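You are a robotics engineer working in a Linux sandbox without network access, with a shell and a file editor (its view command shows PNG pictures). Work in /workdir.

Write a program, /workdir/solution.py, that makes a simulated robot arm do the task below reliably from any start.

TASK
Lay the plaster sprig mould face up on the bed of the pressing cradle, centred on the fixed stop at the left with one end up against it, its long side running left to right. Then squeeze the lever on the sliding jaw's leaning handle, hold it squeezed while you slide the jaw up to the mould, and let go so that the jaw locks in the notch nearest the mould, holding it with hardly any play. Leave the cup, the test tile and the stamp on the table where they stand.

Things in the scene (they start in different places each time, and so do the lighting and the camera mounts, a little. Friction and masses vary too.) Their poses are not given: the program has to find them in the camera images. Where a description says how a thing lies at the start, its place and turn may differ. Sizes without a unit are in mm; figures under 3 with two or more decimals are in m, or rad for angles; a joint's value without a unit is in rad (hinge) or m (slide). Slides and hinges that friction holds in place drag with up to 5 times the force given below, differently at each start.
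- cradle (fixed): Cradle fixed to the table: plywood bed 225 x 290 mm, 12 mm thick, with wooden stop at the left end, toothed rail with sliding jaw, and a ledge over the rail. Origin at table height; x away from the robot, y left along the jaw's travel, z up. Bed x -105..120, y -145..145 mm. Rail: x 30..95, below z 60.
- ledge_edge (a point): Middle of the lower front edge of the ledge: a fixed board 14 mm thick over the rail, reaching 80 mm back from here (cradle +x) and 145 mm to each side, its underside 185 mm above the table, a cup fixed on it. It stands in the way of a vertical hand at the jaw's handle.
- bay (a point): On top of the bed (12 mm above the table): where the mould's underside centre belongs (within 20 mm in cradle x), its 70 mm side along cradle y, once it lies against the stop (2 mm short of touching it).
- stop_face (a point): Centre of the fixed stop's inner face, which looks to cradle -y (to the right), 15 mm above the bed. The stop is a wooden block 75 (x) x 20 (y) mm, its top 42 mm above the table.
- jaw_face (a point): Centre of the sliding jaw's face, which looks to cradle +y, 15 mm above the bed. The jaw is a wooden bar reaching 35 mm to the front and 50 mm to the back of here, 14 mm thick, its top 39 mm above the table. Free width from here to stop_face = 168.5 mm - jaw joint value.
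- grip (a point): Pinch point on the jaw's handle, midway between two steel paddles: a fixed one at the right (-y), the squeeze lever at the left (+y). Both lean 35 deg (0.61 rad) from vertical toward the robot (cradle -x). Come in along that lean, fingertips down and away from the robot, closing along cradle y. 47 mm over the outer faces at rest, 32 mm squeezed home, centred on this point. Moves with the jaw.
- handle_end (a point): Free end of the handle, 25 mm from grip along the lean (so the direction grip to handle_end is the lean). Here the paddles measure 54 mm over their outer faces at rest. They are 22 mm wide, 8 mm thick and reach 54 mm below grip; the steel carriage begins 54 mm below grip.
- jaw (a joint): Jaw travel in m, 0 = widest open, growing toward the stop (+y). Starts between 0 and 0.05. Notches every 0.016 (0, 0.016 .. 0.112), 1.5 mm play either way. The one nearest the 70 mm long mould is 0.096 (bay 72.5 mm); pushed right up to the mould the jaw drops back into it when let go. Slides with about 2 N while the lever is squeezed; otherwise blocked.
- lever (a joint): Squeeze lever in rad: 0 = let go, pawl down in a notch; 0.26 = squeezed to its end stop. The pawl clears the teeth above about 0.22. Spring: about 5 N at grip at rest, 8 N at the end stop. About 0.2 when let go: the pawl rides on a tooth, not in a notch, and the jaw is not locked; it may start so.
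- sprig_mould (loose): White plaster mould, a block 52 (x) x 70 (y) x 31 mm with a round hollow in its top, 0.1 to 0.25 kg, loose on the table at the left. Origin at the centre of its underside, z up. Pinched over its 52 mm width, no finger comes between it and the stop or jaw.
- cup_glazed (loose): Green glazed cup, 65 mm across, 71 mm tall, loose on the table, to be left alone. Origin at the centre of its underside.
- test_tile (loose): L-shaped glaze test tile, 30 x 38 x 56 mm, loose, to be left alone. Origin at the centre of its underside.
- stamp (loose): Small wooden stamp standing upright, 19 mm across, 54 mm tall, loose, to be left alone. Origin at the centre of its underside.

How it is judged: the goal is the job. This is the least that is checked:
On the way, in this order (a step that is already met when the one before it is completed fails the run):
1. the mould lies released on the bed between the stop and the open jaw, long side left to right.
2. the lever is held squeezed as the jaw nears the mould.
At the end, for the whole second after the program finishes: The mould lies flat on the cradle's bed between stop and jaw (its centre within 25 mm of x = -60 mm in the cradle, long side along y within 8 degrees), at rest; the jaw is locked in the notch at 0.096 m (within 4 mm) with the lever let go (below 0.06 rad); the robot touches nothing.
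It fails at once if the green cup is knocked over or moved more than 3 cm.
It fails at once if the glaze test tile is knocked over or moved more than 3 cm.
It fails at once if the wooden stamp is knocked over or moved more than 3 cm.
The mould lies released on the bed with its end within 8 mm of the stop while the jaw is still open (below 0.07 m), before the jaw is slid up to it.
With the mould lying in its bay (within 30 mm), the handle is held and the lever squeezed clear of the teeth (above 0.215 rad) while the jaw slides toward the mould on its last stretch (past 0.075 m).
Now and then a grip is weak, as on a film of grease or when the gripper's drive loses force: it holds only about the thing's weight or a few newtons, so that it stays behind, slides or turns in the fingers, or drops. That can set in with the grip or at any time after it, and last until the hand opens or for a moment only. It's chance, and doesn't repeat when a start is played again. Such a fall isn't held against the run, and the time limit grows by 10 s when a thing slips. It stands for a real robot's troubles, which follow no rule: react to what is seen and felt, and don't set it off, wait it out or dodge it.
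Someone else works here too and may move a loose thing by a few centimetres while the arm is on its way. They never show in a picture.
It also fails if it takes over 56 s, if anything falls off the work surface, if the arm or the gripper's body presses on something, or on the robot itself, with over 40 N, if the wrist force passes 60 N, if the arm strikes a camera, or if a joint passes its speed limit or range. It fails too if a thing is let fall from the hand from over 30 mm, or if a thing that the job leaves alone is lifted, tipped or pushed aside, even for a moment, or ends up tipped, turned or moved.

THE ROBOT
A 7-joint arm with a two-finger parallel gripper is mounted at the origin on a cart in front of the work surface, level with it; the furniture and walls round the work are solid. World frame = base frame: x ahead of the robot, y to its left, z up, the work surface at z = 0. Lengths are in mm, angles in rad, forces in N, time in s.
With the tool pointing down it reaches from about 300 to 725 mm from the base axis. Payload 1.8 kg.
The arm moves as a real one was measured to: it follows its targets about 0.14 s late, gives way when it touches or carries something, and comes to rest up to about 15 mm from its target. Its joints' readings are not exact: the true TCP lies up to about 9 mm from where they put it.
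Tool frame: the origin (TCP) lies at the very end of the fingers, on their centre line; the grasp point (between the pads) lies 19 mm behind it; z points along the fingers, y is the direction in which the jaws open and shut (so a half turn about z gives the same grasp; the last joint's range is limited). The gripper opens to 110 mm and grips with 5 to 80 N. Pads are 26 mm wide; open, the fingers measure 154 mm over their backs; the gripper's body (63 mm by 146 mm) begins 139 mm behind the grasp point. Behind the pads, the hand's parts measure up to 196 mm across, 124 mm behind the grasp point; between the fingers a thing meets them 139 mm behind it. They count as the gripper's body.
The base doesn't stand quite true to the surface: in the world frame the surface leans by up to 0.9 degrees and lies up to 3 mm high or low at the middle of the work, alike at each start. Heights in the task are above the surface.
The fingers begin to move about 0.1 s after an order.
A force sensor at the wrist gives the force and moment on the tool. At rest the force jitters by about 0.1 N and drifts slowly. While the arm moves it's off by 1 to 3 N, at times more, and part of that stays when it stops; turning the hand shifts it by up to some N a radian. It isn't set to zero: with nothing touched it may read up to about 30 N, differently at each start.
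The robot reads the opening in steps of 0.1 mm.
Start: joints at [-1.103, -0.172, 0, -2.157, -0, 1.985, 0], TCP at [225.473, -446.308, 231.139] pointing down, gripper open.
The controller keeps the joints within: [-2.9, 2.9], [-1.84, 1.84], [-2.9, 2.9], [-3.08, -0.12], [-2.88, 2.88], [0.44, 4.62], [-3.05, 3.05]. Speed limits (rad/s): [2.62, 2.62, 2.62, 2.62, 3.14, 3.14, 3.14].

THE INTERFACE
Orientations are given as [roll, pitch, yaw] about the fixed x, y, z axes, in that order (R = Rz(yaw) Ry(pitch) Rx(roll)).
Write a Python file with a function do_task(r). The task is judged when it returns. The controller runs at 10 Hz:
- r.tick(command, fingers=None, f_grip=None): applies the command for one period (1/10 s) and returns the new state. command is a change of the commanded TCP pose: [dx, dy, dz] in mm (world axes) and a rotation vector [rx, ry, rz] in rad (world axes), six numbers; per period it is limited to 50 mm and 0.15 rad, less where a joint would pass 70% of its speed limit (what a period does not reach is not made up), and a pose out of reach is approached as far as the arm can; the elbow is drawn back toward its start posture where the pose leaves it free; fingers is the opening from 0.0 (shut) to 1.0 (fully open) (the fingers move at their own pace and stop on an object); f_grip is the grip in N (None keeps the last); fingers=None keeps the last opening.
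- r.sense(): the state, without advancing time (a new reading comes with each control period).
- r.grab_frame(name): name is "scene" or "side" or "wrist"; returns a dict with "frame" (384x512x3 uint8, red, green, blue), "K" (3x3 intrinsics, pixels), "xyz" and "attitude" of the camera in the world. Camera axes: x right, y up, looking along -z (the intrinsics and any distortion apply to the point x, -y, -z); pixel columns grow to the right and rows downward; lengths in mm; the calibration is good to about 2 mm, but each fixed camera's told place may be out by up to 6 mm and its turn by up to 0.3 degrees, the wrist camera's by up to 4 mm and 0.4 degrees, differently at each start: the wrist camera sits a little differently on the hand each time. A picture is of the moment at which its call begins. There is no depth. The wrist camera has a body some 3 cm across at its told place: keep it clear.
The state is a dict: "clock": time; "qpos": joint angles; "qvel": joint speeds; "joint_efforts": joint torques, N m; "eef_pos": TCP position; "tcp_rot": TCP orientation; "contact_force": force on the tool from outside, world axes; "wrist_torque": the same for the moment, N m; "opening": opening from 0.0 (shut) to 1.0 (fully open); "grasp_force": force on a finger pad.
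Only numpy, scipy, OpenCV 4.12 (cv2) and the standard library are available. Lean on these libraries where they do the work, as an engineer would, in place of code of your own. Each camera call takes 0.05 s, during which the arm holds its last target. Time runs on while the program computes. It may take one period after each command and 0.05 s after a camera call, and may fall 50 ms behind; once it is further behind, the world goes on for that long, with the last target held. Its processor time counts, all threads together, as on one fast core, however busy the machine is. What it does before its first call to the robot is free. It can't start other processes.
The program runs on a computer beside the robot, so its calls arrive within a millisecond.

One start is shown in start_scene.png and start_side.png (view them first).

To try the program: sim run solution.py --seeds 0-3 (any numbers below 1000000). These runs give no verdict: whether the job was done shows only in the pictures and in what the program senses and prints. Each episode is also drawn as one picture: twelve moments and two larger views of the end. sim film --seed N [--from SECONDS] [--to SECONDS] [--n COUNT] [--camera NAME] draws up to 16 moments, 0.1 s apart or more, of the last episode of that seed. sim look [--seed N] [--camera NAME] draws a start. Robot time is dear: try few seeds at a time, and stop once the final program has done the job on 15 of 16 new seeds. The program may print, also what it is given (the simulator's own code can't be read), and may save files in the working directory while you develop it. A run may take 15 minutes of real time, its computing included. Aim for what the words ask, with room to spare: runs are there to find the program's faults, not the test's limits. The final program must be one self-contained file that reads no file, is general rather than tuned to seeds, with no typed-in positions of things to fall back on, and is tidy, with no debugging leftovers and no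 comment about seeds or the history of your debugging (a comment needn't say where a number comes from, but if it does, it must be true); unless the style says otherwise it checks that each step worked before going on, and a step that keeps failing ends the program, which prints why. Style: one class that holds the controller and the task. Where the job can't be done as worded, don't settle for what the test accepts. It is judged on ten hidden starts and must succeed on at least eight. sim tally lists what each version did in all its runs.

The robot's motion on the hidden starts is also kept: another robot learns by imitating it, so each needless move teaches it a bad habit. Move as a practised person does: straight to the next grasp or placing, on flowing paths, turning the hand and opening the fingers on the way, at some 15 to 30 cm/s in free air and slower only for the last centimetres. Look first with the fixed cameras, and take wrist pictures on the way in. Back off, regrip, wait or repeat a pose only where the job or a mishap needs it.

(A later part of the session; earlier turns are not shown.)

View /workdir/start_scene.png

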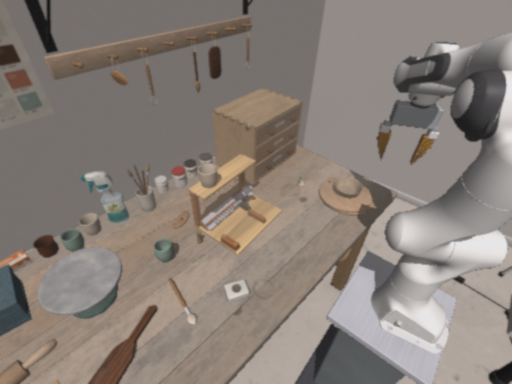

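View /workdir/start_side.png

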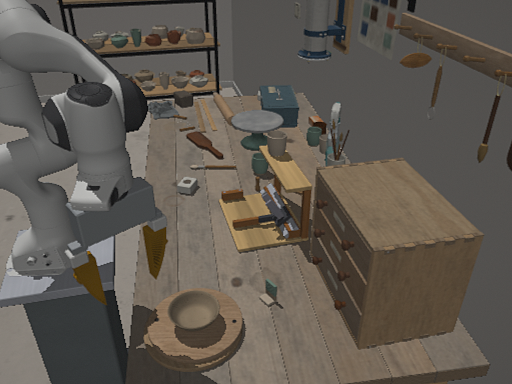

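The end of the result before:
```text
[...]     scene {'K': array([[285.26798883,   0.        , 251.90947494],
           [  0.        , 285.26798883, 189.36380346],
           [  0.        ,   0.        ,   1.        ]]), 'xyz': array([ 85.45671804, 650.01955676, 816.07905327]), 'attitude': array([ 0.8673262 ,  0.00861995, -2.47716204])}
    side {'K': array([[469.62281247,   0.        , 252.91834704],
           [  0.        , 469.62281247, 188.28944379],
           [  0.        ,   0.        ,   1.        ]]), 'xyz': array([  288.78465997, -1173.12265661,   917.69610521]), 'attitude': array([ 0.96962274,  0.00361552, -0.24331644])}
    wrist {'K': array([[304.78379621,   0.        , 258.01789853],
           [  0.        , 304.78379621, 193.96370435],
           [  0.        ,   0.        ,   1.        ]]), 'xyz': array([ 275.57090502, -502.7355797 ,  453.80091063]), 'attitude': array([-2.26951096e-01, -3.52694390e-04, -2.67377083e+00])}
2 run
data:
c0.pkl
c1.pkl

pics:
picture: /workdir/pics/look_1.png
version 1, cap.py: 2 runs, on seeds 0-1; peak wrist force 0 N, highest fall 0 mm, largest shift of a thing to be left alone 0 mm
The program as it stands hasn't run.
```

```bash
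cd /workdir; cat > v.py <<'E'
import pickle,cv2,numpy as np
for k in (0,1):
    d=pickle.load(open(f'data/c{k}.pkl','rb'))
    a=cv2.resize(d['scene']['frame'][130:330,130:350,::-1],None,fx=4,fy=4,interpolation=cv2.INTER_CUBIC)
    b=cv2.resize(d['side']['frame'][120:320,140:360,::-1],None,fx=4,fy=4,interpolation=cv2.INTER_CUBIC)
    cv2.imwrite(f'z{k}.png',np.hstack([a,b]))
E
python3 v.py
```

View /workdir/z0.png

View /workdir/z1.png

View /workdir/pics/look_1.png

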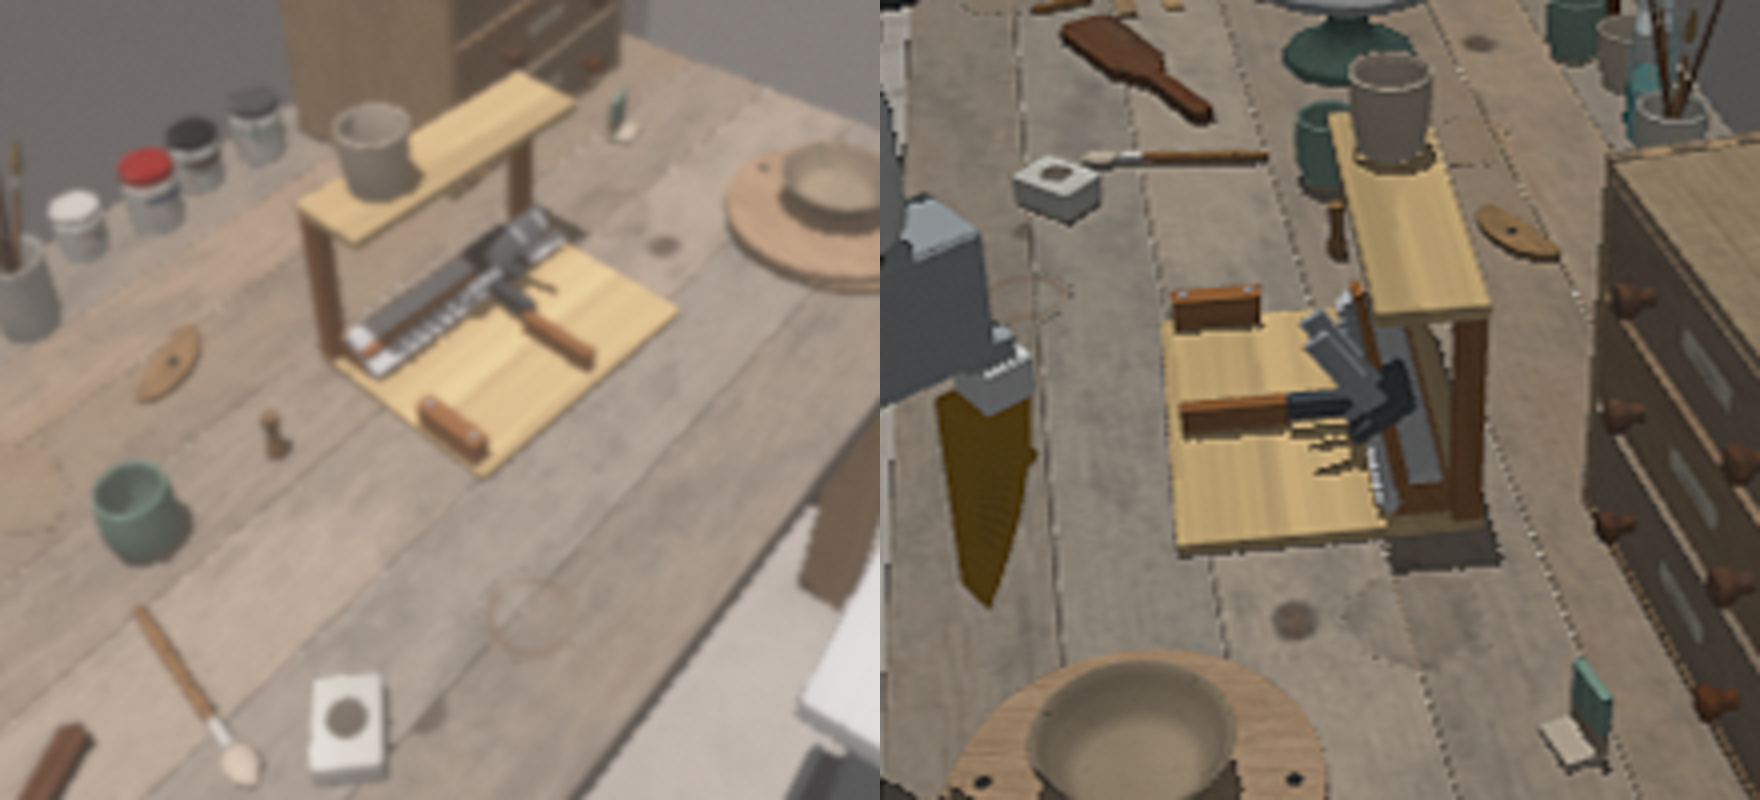

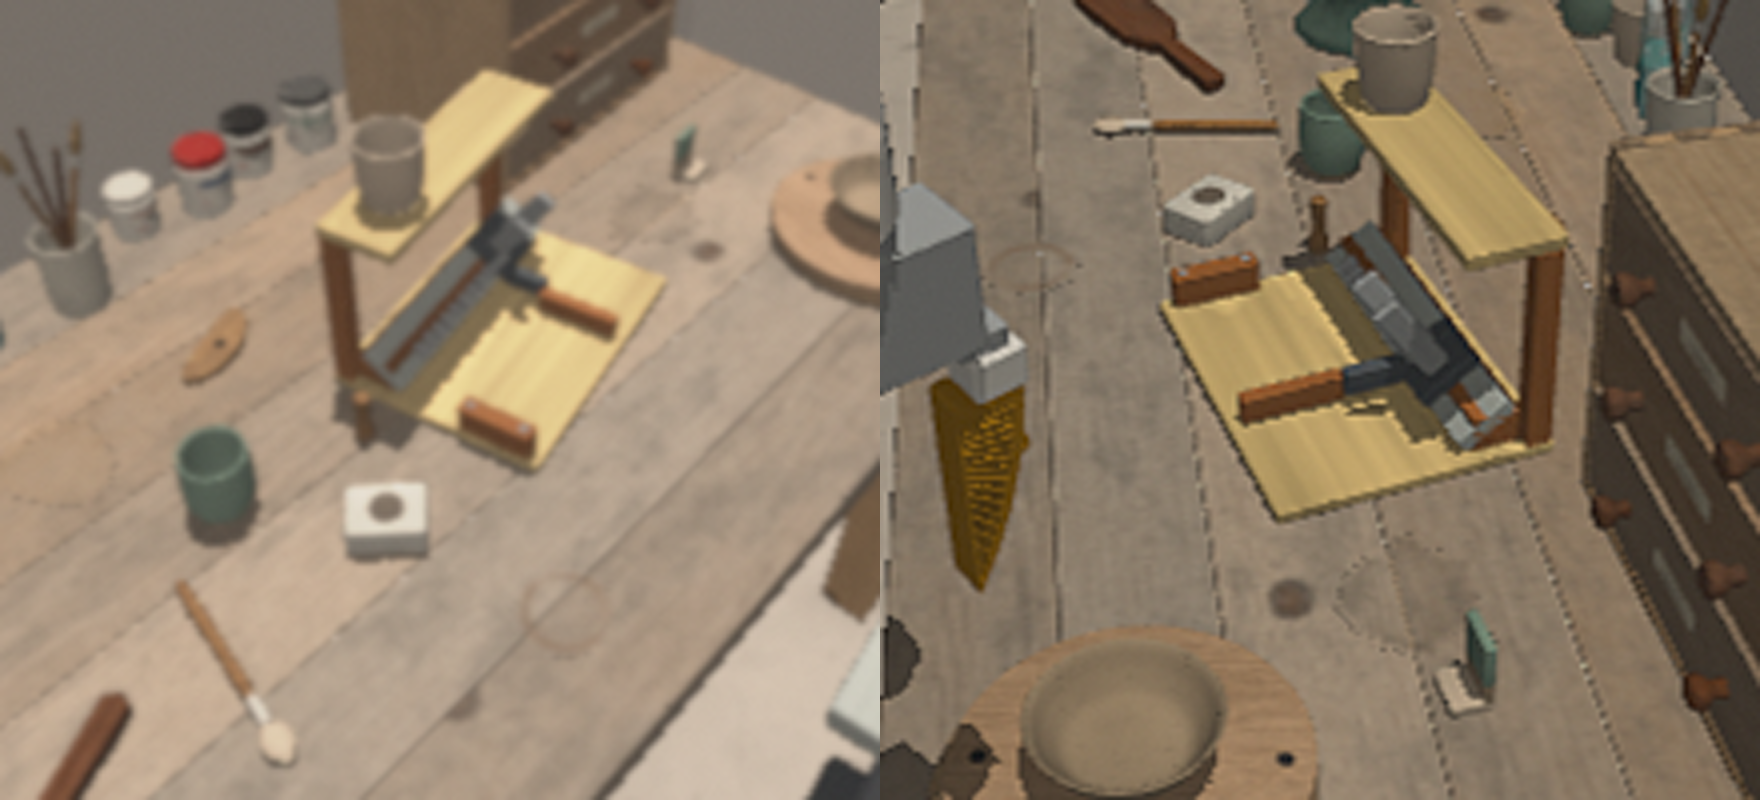

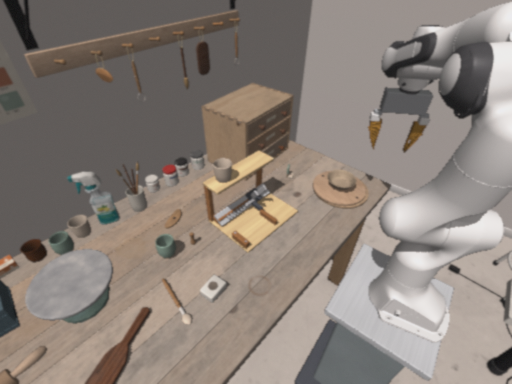

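```bash
cd /workdir; cat > u.py <<'E'
import pickle,cv2,numpy as np
from scipy.spatial.transform import Rotation as Rot
np.set_printoptions(precision=2,suppress=True,linewidth=150)
F=np.diag([1,-1,-1.])
def Rc(c): return Rot.from_euler('xyz',c['attitude']).as_matrix()@F
def proj(c,P):
    q=(np.asarray(P,float)-c['xyz'])@Rc(c); q=q@c['K'].T; return q[...,:2]/q[...,2:]
def ray(c,uv): 
    d=Rc(c)@np.linalg.solve(c['K'],[uv[0],uv[1],1]); return d/np.linalg.norm(d)
def onz(c,uv,z):
    d=ray(c,uv); return c['xyz']+d*(z-c['xyz'][2])/d[2]
def tri(cs,uvs):
    A=0;b=0
    for c,uv in zip(cs,uvs):
        d=ray(c,uv);M=np.eye(3)-np.outer(d,d);A=A+M;b=b+M@c['xyz']
    return np.linalg.solve(A,b)
def top(c,z,x0=250,x1=850,y0=-400,y1=550,s=1):
    X,Y=np.meshgrid(np.arange(x1,x0,-s),np.arange(y1,y0,-s),indexing='ij')
    uv=proj(c,np.stack([X,Y,X*0+z],-1)).astype('f4')
    return cv2.remap(c['frame'],uv[...,0],uv[...,1],cv2.INTER_CUBIC)[...,::-1]
E
cat > v.py <<'E'
from u import *
rows=[]
for k in (0,1):
    d=pickle.load(open(f'data/c{k}.pkl','rb'))
    rows.append(np.hstack([top(d['scene'],12),top(d['side'],12)]))
cv2.imwrite('z0.png',np.vstack(rows))
d=pickle.load(open(f'data/c0.pkl','rb'))
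a=lambda u,v:((u+.5)/4-.5+130,(v+.5)/4-.5+130)
b=lambda u,v:((u-880+.5)/4-.5+140,(v+.5)/4-.5+120)
for n,p,q in [('bed FL',(484,474),(1164,322)),('bed FR',(677,308),(1178,547)),('ledge FL',(354,236),(1329,115)),('ledge FR',(575,100),(1376,312)),('ledge BR',(520,72),(1490,303)),('mould',(347,717),(1055,173)),('jaw front',(592,352),(1183,405))]:
    P=tri([d['scene'],d['side']],[a(*p),b(*q)]);print(n,P,proj(d['scene'],P)-a(*p),proj(d['side'],P)-b(*q))
cv2.imwrite('z1.png',cv2.resize(d['wrist']['frame'][...,::-1],None,fx=2,fy=2))
s=d['s'];R=Rot.from_euler('xyz',s['tcp_rot']).as_matrix()
print(R.T@(d['wrist']['xyz']-s['eef_pos']));print(R.T@Rc(d['wrist']))
E
python3 v.py
```

View /workdir/z0.png

View /workdir/z1.png

```text
bed FL [455.73 128.53   7.41] [-0.53 -0.37] [-0.58  0.34]
bed FR [ 414.25 -153.98    5.46] [-0.22 -0.13] [-0.32  0.17]
ledge FL [598.47 104.46 196.26] [0.05 0.05] [ 0.05 -0.05]
ledge FR [ 555.51 -175.63  194.93] [-0.33 -0.27] [-0.49  0.39]
ledge BR [ 630.27 -188.81  195.66] [-0.53 -0.49] [-0.81  0.72]
mould [400.2  372.93  28.16] [-0.23 -0.16] [-0.19  0.1 ]
jaw front [442.17 -28.39  34.92] [-0.72 -0.47] [-0.92  0.52]
[  73.1   -19.27 -222.51]
[[ 0.   -0.97 -0.23]
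 [ 1.   -0.    0.  ]
 [-0.   -0.23  0.97]]
```

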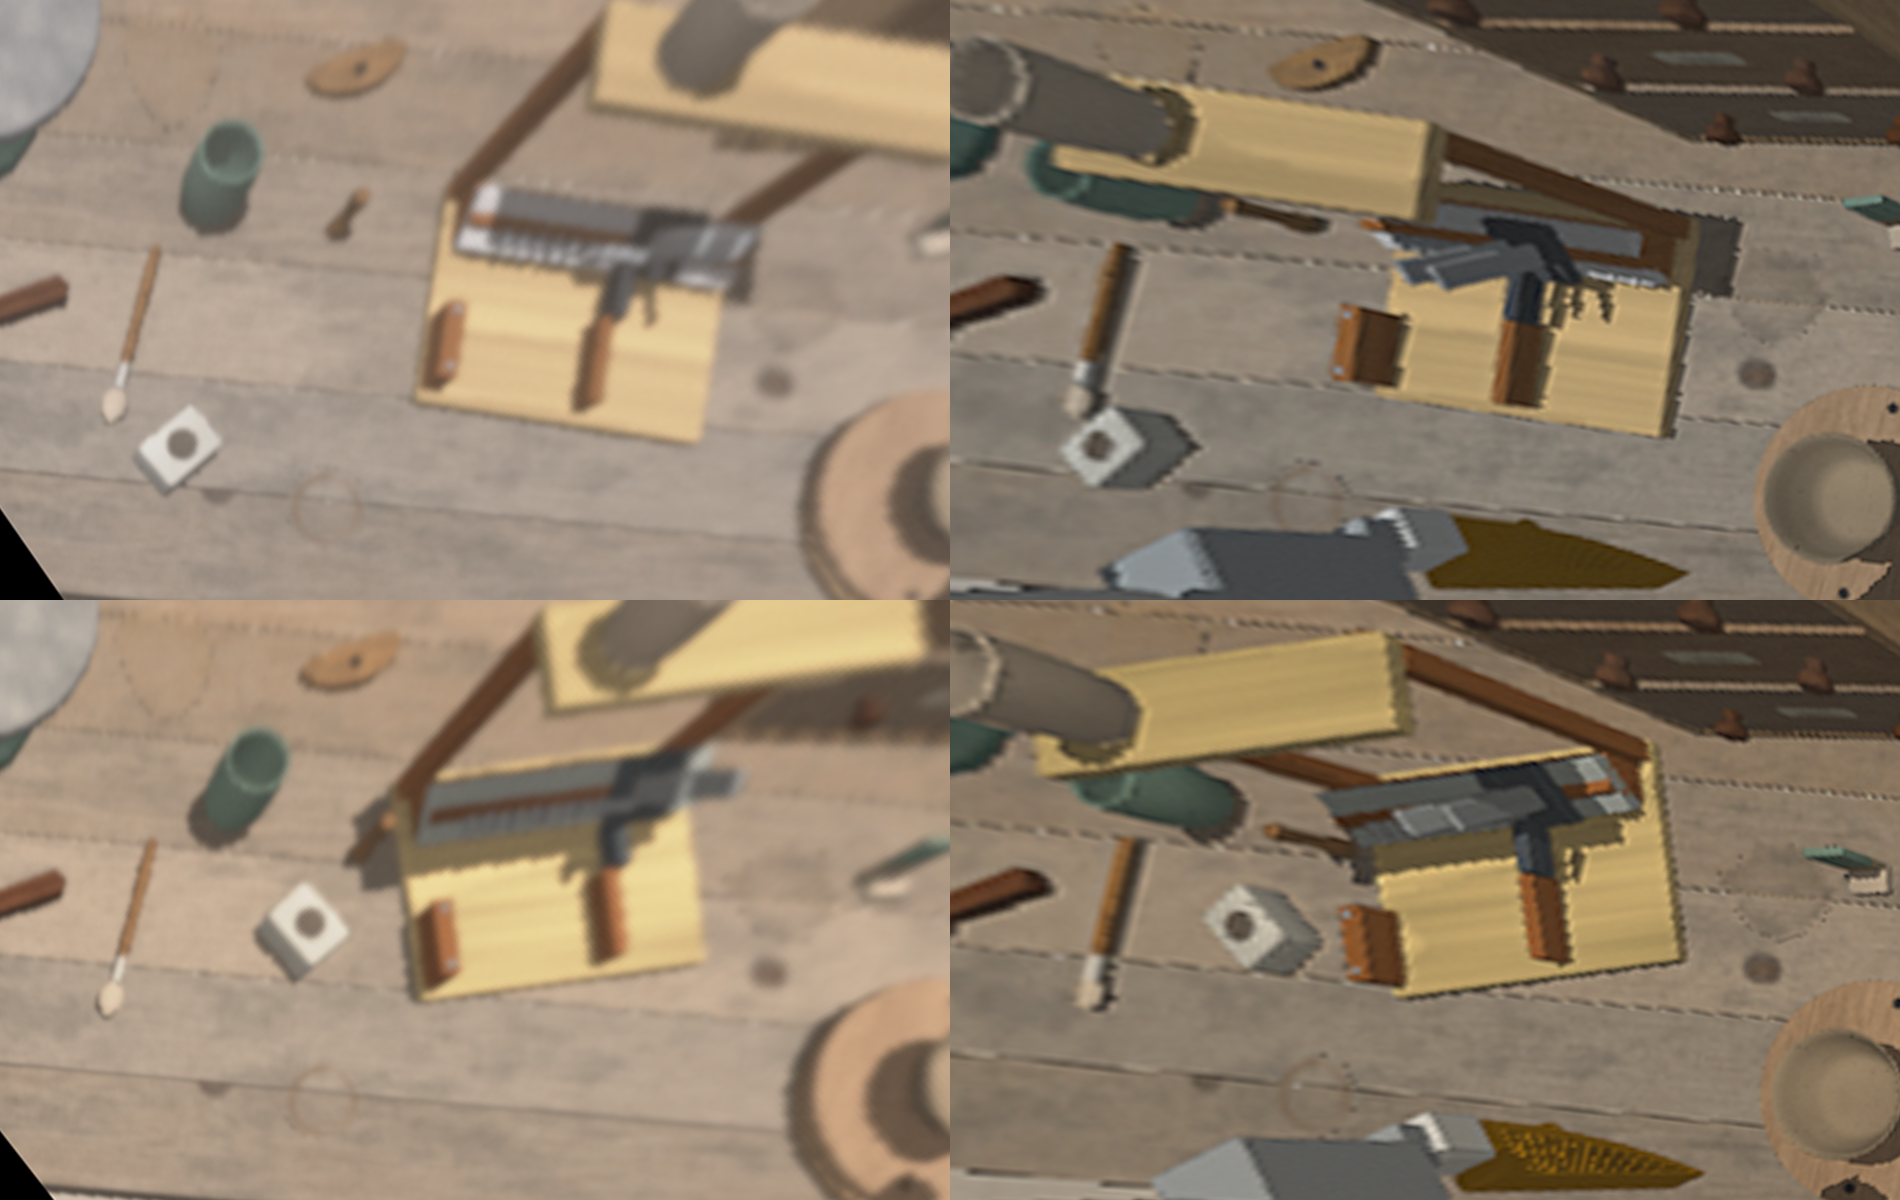

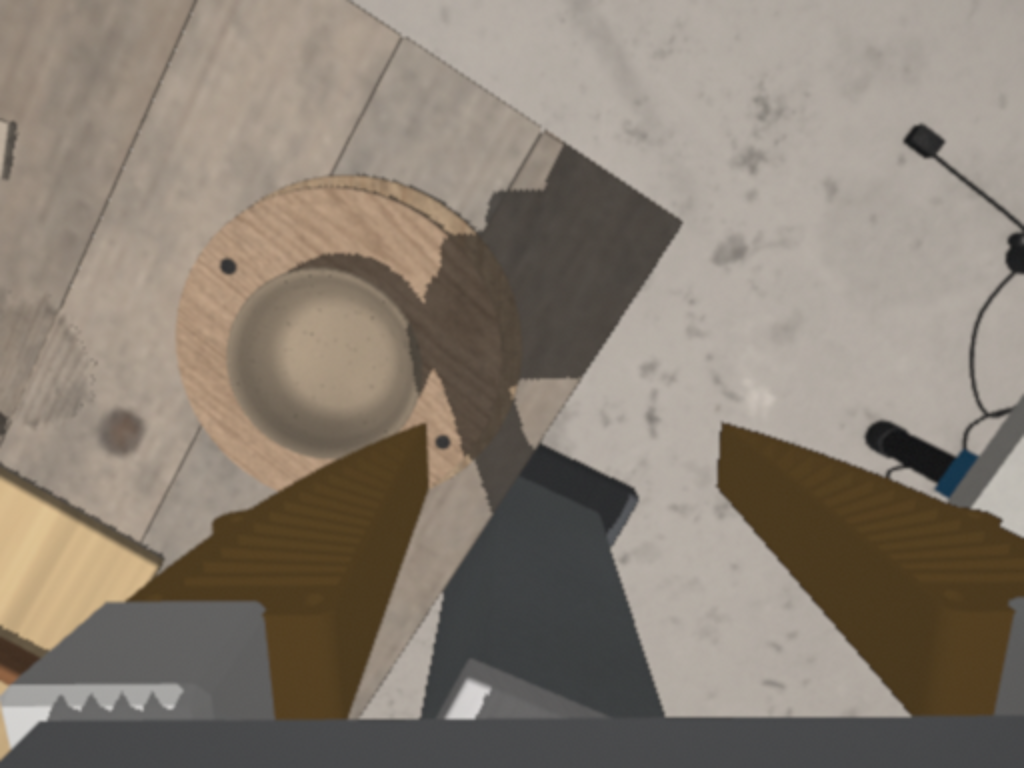

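```bash
cd /workdir; for s in 3 4 5 6 7 8 9 10 11 12 13 14; do sim look --seed $s --camera scene; done; python3 -c "
import cv2,numpy as np
im=[cv2.resize(cv2.imread(f'pics/look_{i}.png')[130:330,130:350],None,fx=2.2,fy=2.2,interpolation=cv2.INTER_CUBIC) for i in range(2,14)]
cv2.imwrite('z0.png',np.vstack([np.hstack(im[i:i+4]) for i in (0,4,8)]))"
```

View /workdir/z0.png

```text
picture: /workdir/pics/look_2.png
picture: /workdir/pics/look_3.png
picture: /workdir/pics/look_4.png
picture: /workdir/pics/look_5.png
picture: /workdir/pics/look_6.png
picture: /workdir/pics/look_7.png
picture: /workdir/pics/look_8.png
picture: /workdir/pics/look_9.png
picture: /workdir/pics/look_10.png
picture: /workdir/pics/look_11.png
picture: /workdir/pics/look_12.png
picture: /workdir/pics/look_13.png
```

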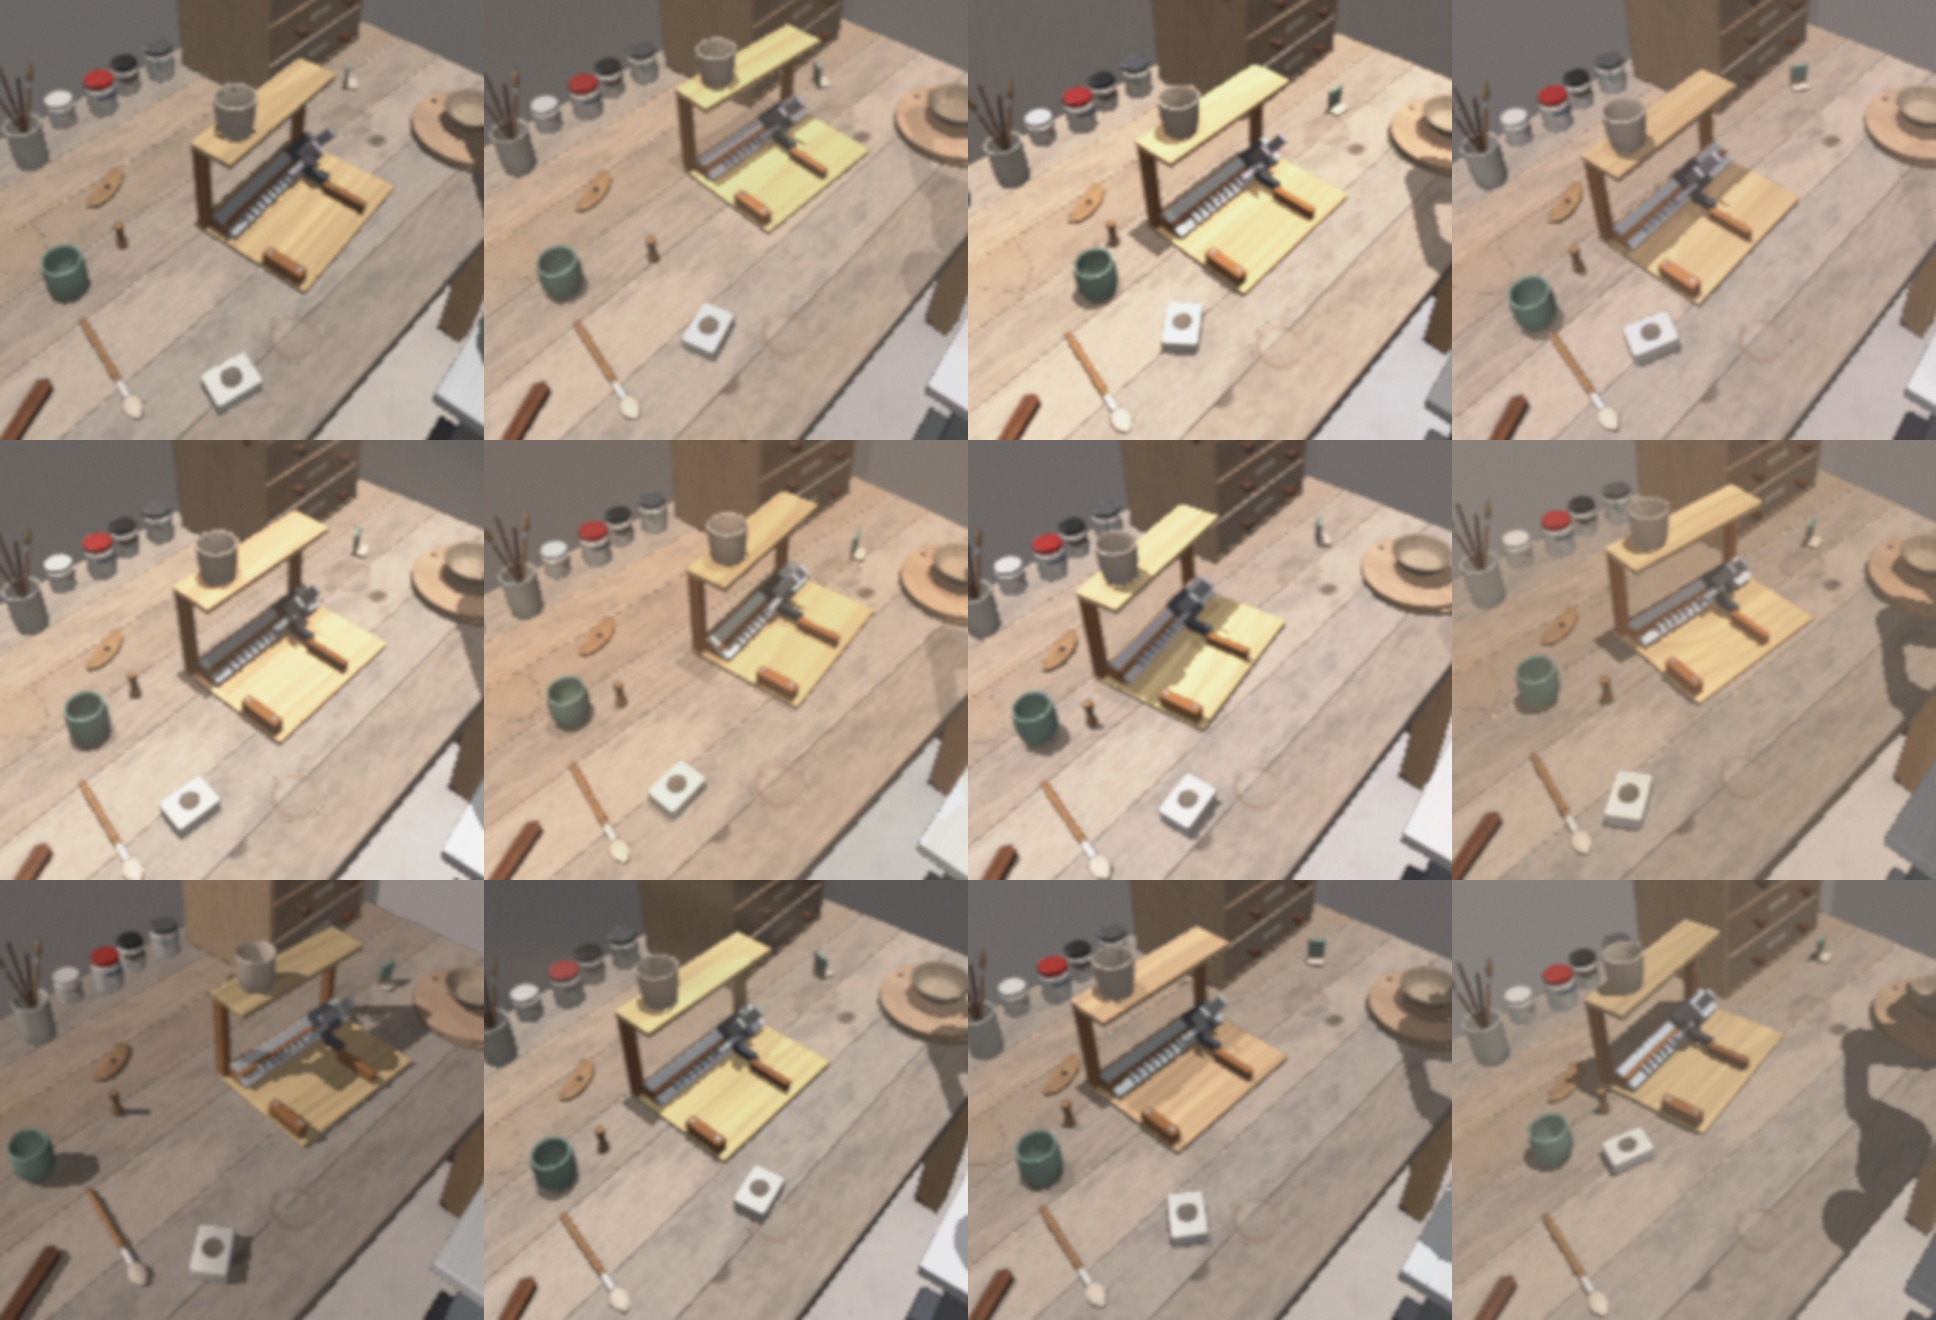

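```bash
cd /workdir; cat >> u.py <<'E'
def yellow(img):
    f=np.log(img.astype('f4')+6); return .5*(f[...,0]+f[...,1])-f[...,2]
def coarse(frames,step=5.):
    xs=np.arange(150,1000,step); ys=np.arange(-500,500,step)
    X,Y=np.meshgrid(xs,ys,indexing='ij')
    maps=[]
    for z in (12,199):
        m=0
        for c in frames:
            uv=proj(c,np.stack([X,Y,X*0+z],-1)).astype('f4')
            m=m+cv2.remap(np.clip(yellow(c['frame']),0,.6),uv[...,0],uv[...,1],cv2.INTER_LINEAR,borderMode=cv2.BORDER_REPLICATE)
        maps.append(m)
    n=44; g=np.arange(-n,n+1)*step; U,V=np.meshgrid(g,g,indexing='ij'); best=(-1,)
    for a in np.radians(np.arange(-36,37,3)):
        x=U*np.cos(a)+V*np.sin(a); y=-U*np.sin(a)+V*np.cos(a); s=0
        for m,(x0,x1,back) in zip(maps,((-105,10,0),(40,120,25))):
            i=(x>x0)&(x<x1)&(abs(y)<145); o=(x>x0-25)&(x<x1+back)&(abs(y)<170)&~i
            s=s+cv2.matchTemplate(m,(i/i.sum()-o/o.sum()).astype('f4'),cv2.TM_CCORR)
        k=np.unravel_index(s.argmax(),s.shape)
        if s[k]>best[0]: best=(s[k],xs[k[0]+n],ys[k[1]+n],a)
    return best
E
cat > survey.py <<'E'
import sys,os; sys.path.insert(0,'/workdir')
E
cat u.py >> survey.py; cat >> survey.py <<'E'
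def do_task(r):
    log=[];fr=[]
    d={n:r.grab_frame(n) for n in ("scene","side","wrist")}
    s=r.sense(); d['s']=s
    b=coarse([d['scene'],d['side']]); print(b)
    o=np.array([b[1],b[2],0]);C=Rot.from_euler('z',b[3])
    st={'p':s['eef_pos'].copy(),'R':Rot.from_euler('xyz',s['tcp_rot'])}
    def go(p,yaw,tilt,T,f,hold=4):
        p=o+C.apply(p);R=C*Rot.from_euler('y',-tilt)*Rot.from_euler('xyz',[np.pi,0,yaw])
        p0=st['p'];R0=st['R'];w=(R*R0.inv()).as_rotvec();n=int(T*10)
        for i in range(1,n+hold+1):
            t=min(i/n,1);t=t*t*(3-2*t)
            q=p0+(p-p0)*t;Q=Rot.from_rotvec(w*t)*R0
            s=r.tick(np.r_[q-st['p'],(Q*st['R'].inv()).as_rotvec()],f);st['p']=q;st['R']=Q
            log.append((q,Q.as_quat(),s))
            if i%8==0 or i==n+hold: fr.append((r.grab_frame('wrist'),s,i==n+hold))
    go([-130,0,200],-1.0,0,2.2,1,0)
    go([-100,290,130],-1.57,0,2,.7)
    go([-70,70,90],-1.57,0,1.6,.7)
    go([-60,-50,170],0,.61,2.,.7)
    go([-35,-55,155],0,.61,.6,.7)
    go([-60,40,170],0,.61,1.,.3)
    go([-90,-50,130],-.5,.9,1.5,0.)
    d['log']=log;d['fr']=fr;d['b']=b
    k=len(os.listdir('/workdir/data'))
    pickle.dump(d,open(f'/workdir/data/c{k}.pkl','wb'))
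E
cat > v.py <<'E'
from u import *
import time
for k in (0,1):
    d=pickle.load(open(f'data/c{k}.pkl','rb'));t=time.time()
    print(coarse([d['scene'],d['side']]),time.time()-t)
E
python3 v.py
```

```text
(np.float32(0.5943984), np.float64(530.0), np.float64(-30.0), np.float64(-0.15707963267948966)) 0.12355279922485352
(np.float32(0.6097048), np.float64(565.0), np.float64(5.0), np.float64(0.10471975511965978)) 0.12373948097229004
```

```bash
cd /workdir; sim run survey.py --seeds 11; sim run survey.py --seeds 5; cat > v.py <<'E'
from u import *
for k in (2,3):
    d=pickle.load(open(f'data/c{k}.pkl','rb'))
    im=[f[0]['frame'][...,::-1] for f in d['fr']];print(len(im),[i for i,f in enumerate(d['fr']) if f[2]])
    im+= [im[0]*0]*(-len(im)%5)
    cv2.imwrite(f'z{k-2}.png',cv2.resize(np.vstack([np.hstack(im[i:i+5]) for i in range(0,len(im),5)]),None,fx=.75,fy=.75,interpolation=cv2.INTER_AREA))
for q,Q,s in d['log']:
    print('%.2f'%s['clock'],q,s['eef_pos']-q,(Rot.from_euler('xyz',s['tcp_rot'])*Rot.from_quat(Q).inv()).as_rotvec()*57.3,s['contact_force'],'%.1f'%(s['opening']*110))
E
python3 v.py
```

View /workdir/z0.png

View /workdir/z1.png

```text
seed 11: stopped at 12.74 s: the arm or the gripper's body pressed on something with over 40 N (12.74 s)
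  peaks (forces smoothed over 0.04 s; joint_speed as a share of its limit): {'wrist_N': 4.78, 'joint_speed': 0.59}
  printed:
    (np.float32(0.6005534), np.float64(480.0), np.float64(-35.0), np.float64(-0.10471975511965978))
seed 11 drawn, picture: /workdir/pics/film_3_11.png
1 run
seed 5: stopped at 13.58 s: the arm or the gripper's body pressed on something with over 40 N (13.58 s)
  peaks (forces smoothed over 0.04 s; joint_speed as a share of its limit): {'wrist_N': 2.12, 'joint_speed': 0.68}
  printed:
    (np.float32(0.51247084), np.float64(535.0), np.float64(25.0), np.float64(-0.05235987755982989))
seed 5 drawn, picture: /workdir/pics/film_4_5.png
1 run
Traceback (most recent call last):
  File "/workdir/v.py", line 3, in <module>
    d=pickle.load(open(f'data/c{k}.pkl','rb'))
                  ~~~~^^^^^^^^^^^^^^^^^^^^^^^
FileNotFoundError: [Errno 2] No such file or directory: 'data/c2.pkl'
```

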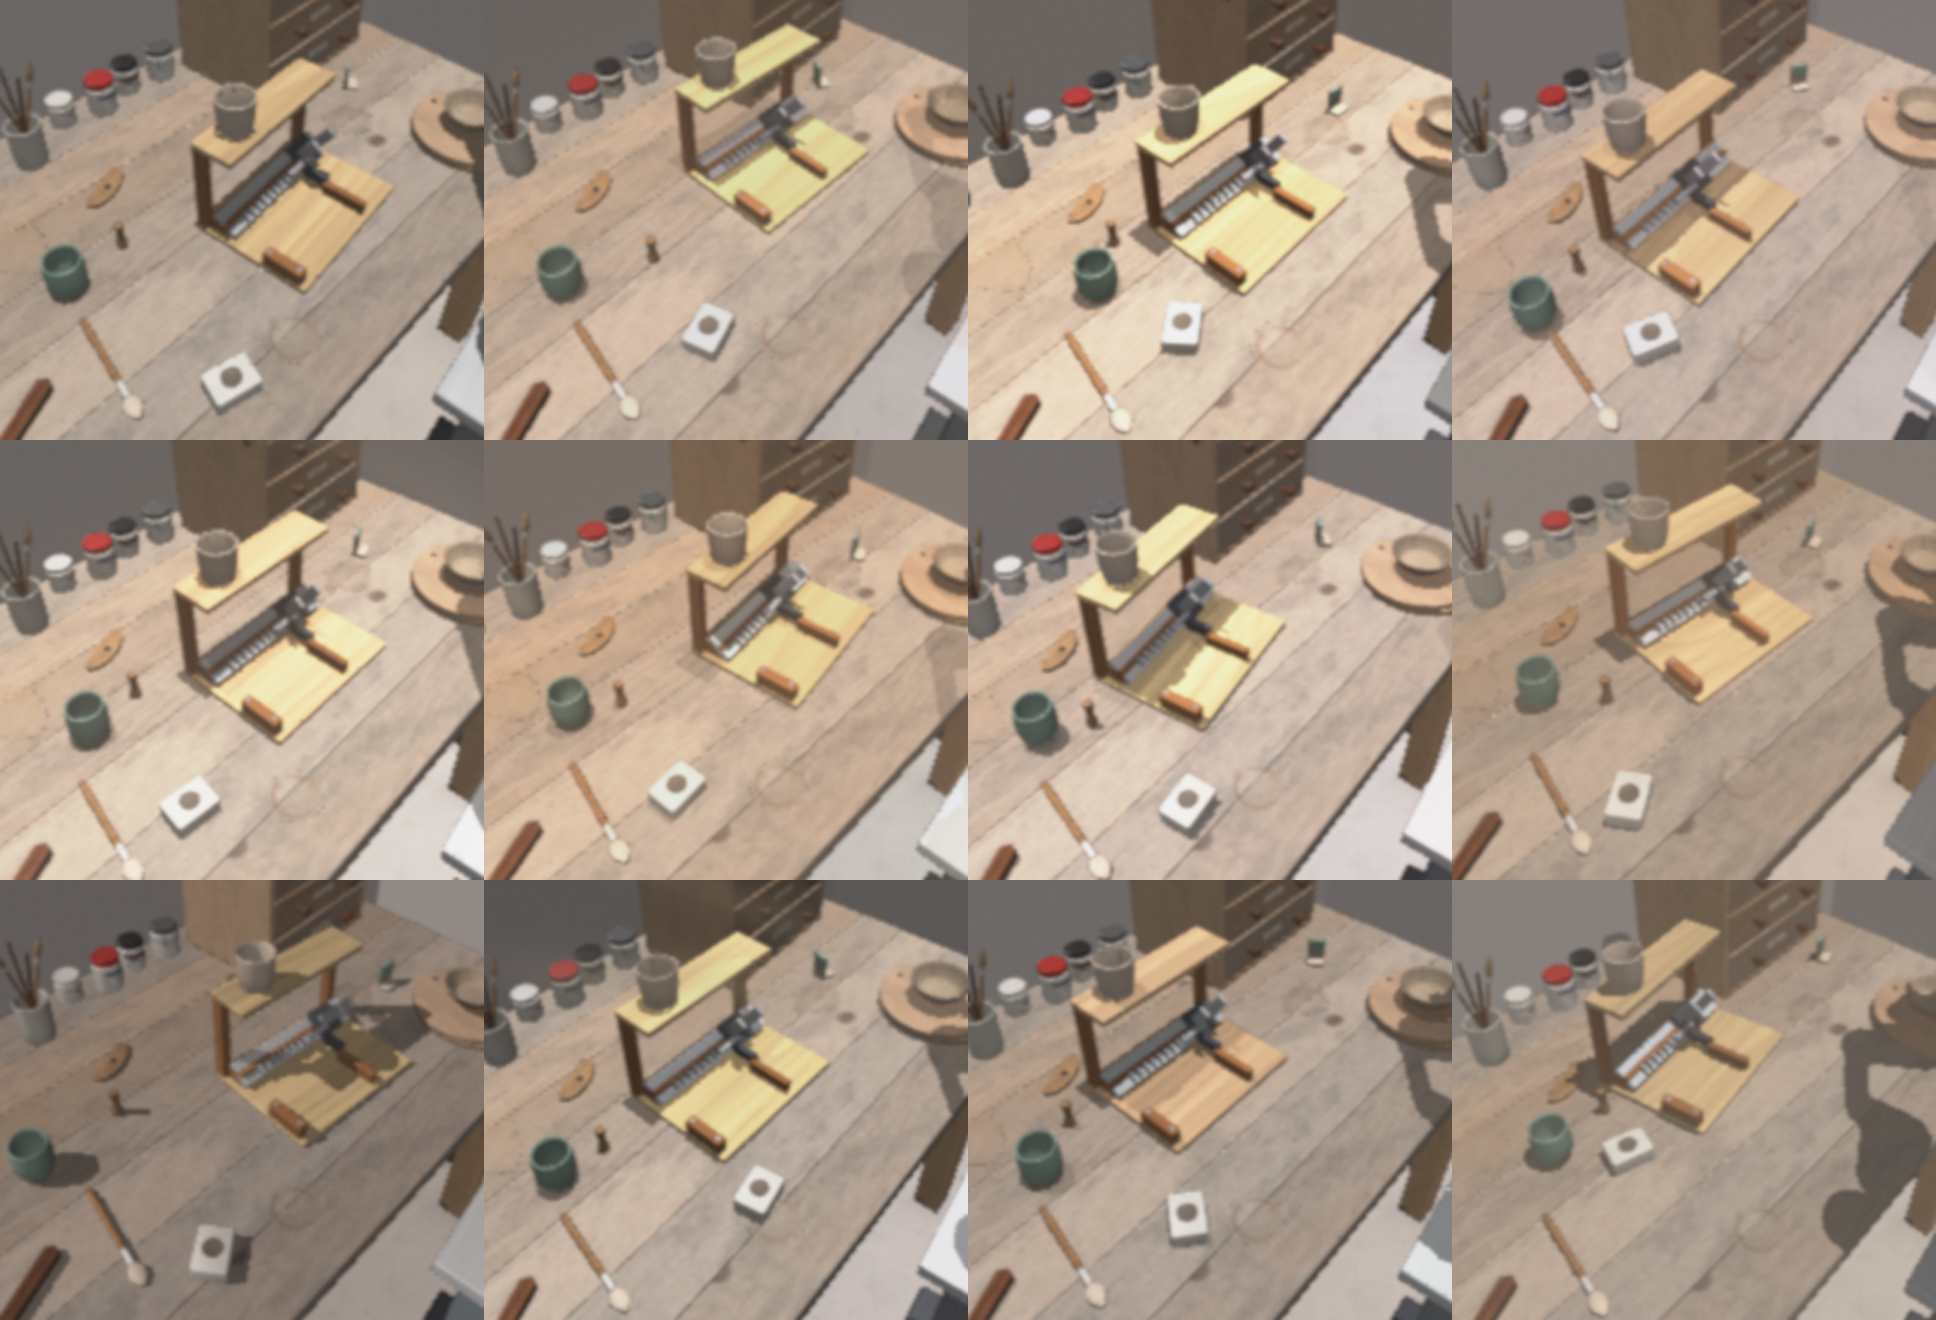

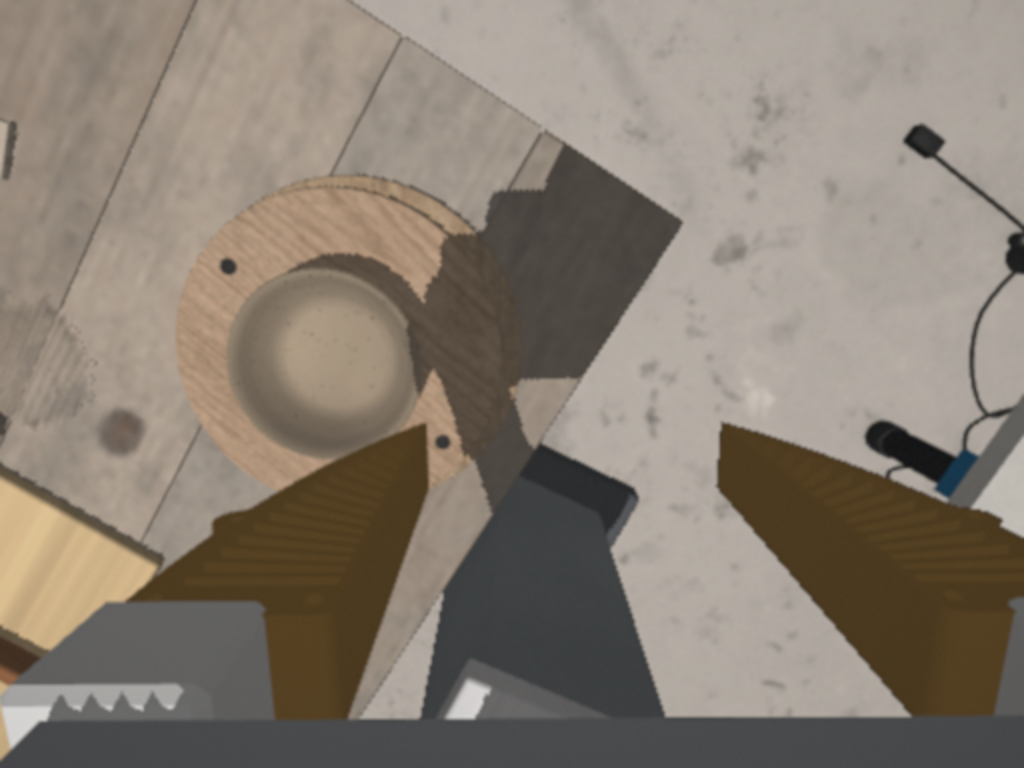

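View /workdir/pics/film_3_11.png

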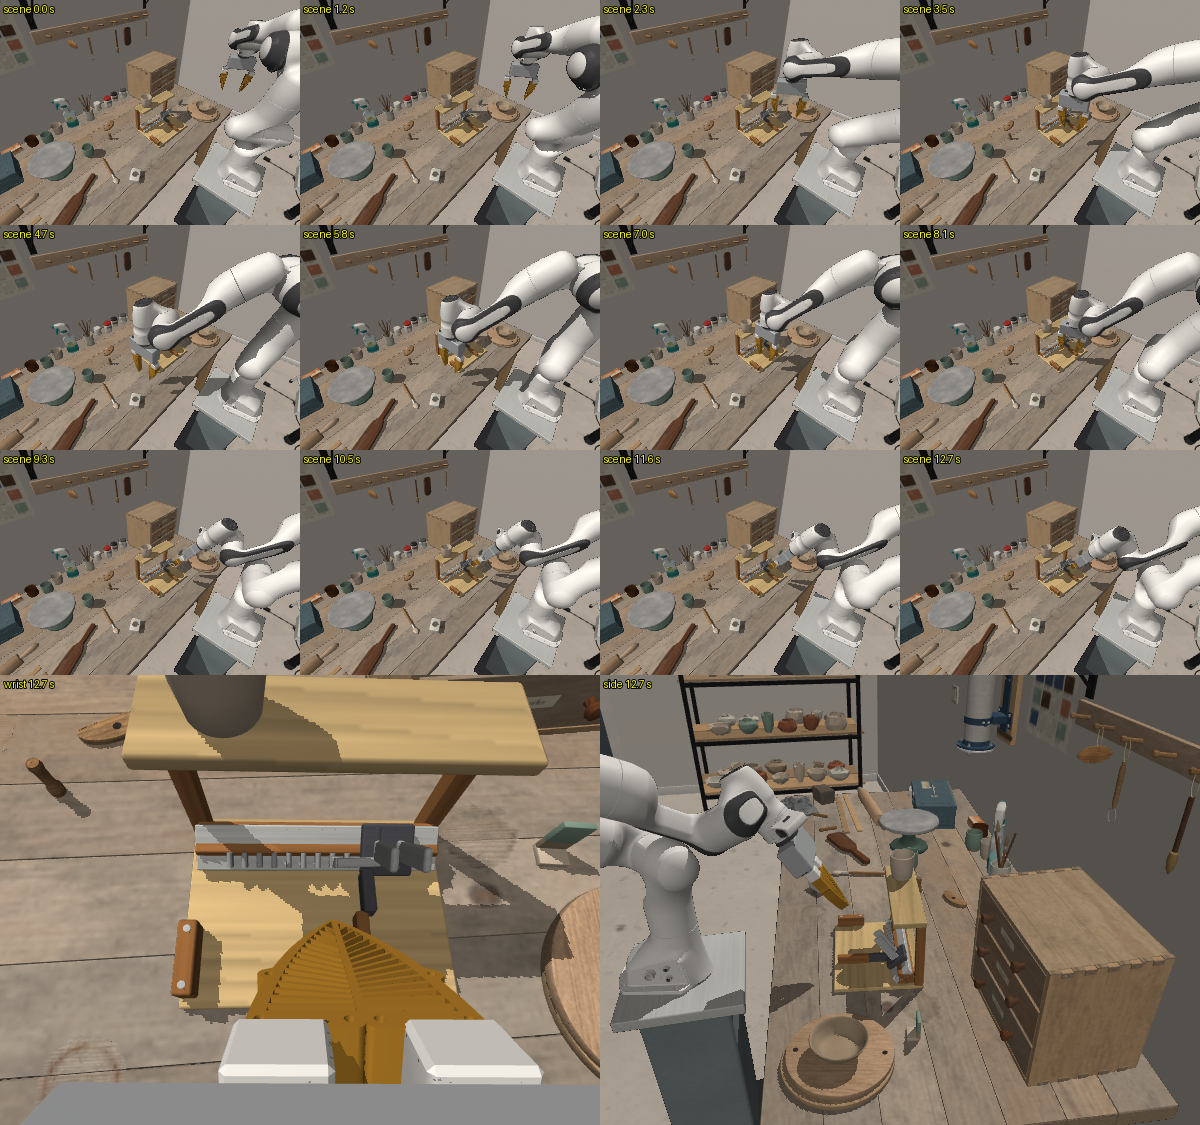

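```bash
cd /workdir; cat > kin.py <<'E'
from u import *
from scipy.optimize import least_squares
DH=[(0,333,0),(0,0,-np.pi/2),(0,316,np.pi/2),(82.5,0,np.pi/2),(-82.5,384,-np.pi/2),(0,0,np.pi/2),(88,0,np.pi/2)]
def fk(q,L=0):
    T=np.eye(4);o=[]
    for (a,d,al),t in zip(DH,q):
        c,s,ca,sa=np.cos(t),np.sin(t),np.cos(al),np.sin(al)
        T=T@np.array([[c,-s,0,a],[s*ca,c*ca,-sa,-d*sa],[s*sa,c*sa,ca,d*ca],[0,0,0,1]]);o.append(T[:3,3].copy())
    return T,o
q0=np.array([-1.103,-0.172,0,-2.157,0,1.985,0])
T,o=fk(q0);L=T[2,3]-231.139
def ik(p,R):
    def f(q):
        T,o=fk(q);return np.r_[T[:3,3]+L*T[:3,2]-p,300*Rot.from_matrix(T[:3,:3]@R.T).as_rotvec(),q[2]*3]
    return least_squares(f,[0,0,0,-2.3,0,2.3,0]).x
if __name__=='__main__':
  print(T,L)
  for p,t in [((420,10,170),.61),((445,-85,155),.61),((410,0,160),.68),((445,-20,130),.9),((500,-50,85),.61),((460,-50,140),.61),((470,0,85),.61),((440,0,130),.61),((440,0,130),.45)]:
    q=ik(np.array(p),(Rot.from_euler('y',-t)*Rot.from_euler('x',np.pi)).as_matrix());o=fk(q)[1]
    print(p,t,q,o[5],np.linalg.norm(o[5]-o[0]))
E
python3 kin.py; sim film --seed 11 --from 11.4 --to 12.8 --n 4 --camera side
```

```text
[[   0.45   -0.89   -0.    225.43]
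 [  -0.89   -0.45   -0.   -446.22]
 [   0.      0.     -1.    579.44]
 [   0.      0.      0.      1.  ]] 348.29688713968767
(420, 10, 170) 0.61 [ 0.02 -0.9   0.   -3.18 -0.06  2.9   0.07] [148.54   3.53 405.2 ] 165.19575756691356
(445, -85, 155) 0.61 [-0.14 -0.64  0.   -3.06  0.6   3.   -0.71] [190.99 -27.34 402.4 ] 205.0345125162892
(410, 0, 160) 0.68 [ 0.   -0.96 -0.   -3.3  -0.    3.02  0.  ] [122.57  -0.   375.49] 129.72377701590335
(445, -20, 130) 0.9 [-0.17 -0.18  0.   -3.29 -0.18  4.01  0.01] [117.47 -20.65 277.57] 131.52014663289768
(500, -50, 85) 0.61 [-0.34 -0.13  0.   -2.93 -0.7   3.45  0.39] [233.79 -83.55 323.88] 248.43885147118445
(460, -50, 140) 0.61 [-0.01 -0.54 -0.   -3.06  0.55  3.13 -0.56] [199.54  -2.91 382.89] 205.70436120754863
(470, 0, 85) 0.61 [ 0.   -0.25 -0.   -3.08  0.    3.44 -0.  ] [198.34   0.   320.07] 198.7641249633081
(440, 0, 130) 0.61 [-0.   -0.61  0.   -3.16 -0.    3.17  0.  ] [168.34  -0.   365.07] 171.37025002425744
(440, 0, 130) 0.45 [ 0.   -0.58  0.   -3.01 -0.    2.88  0.  ] [209.26  -0.   405.35] 221.4162491303679
picture: /workdir/pics/part_0_11.png
```

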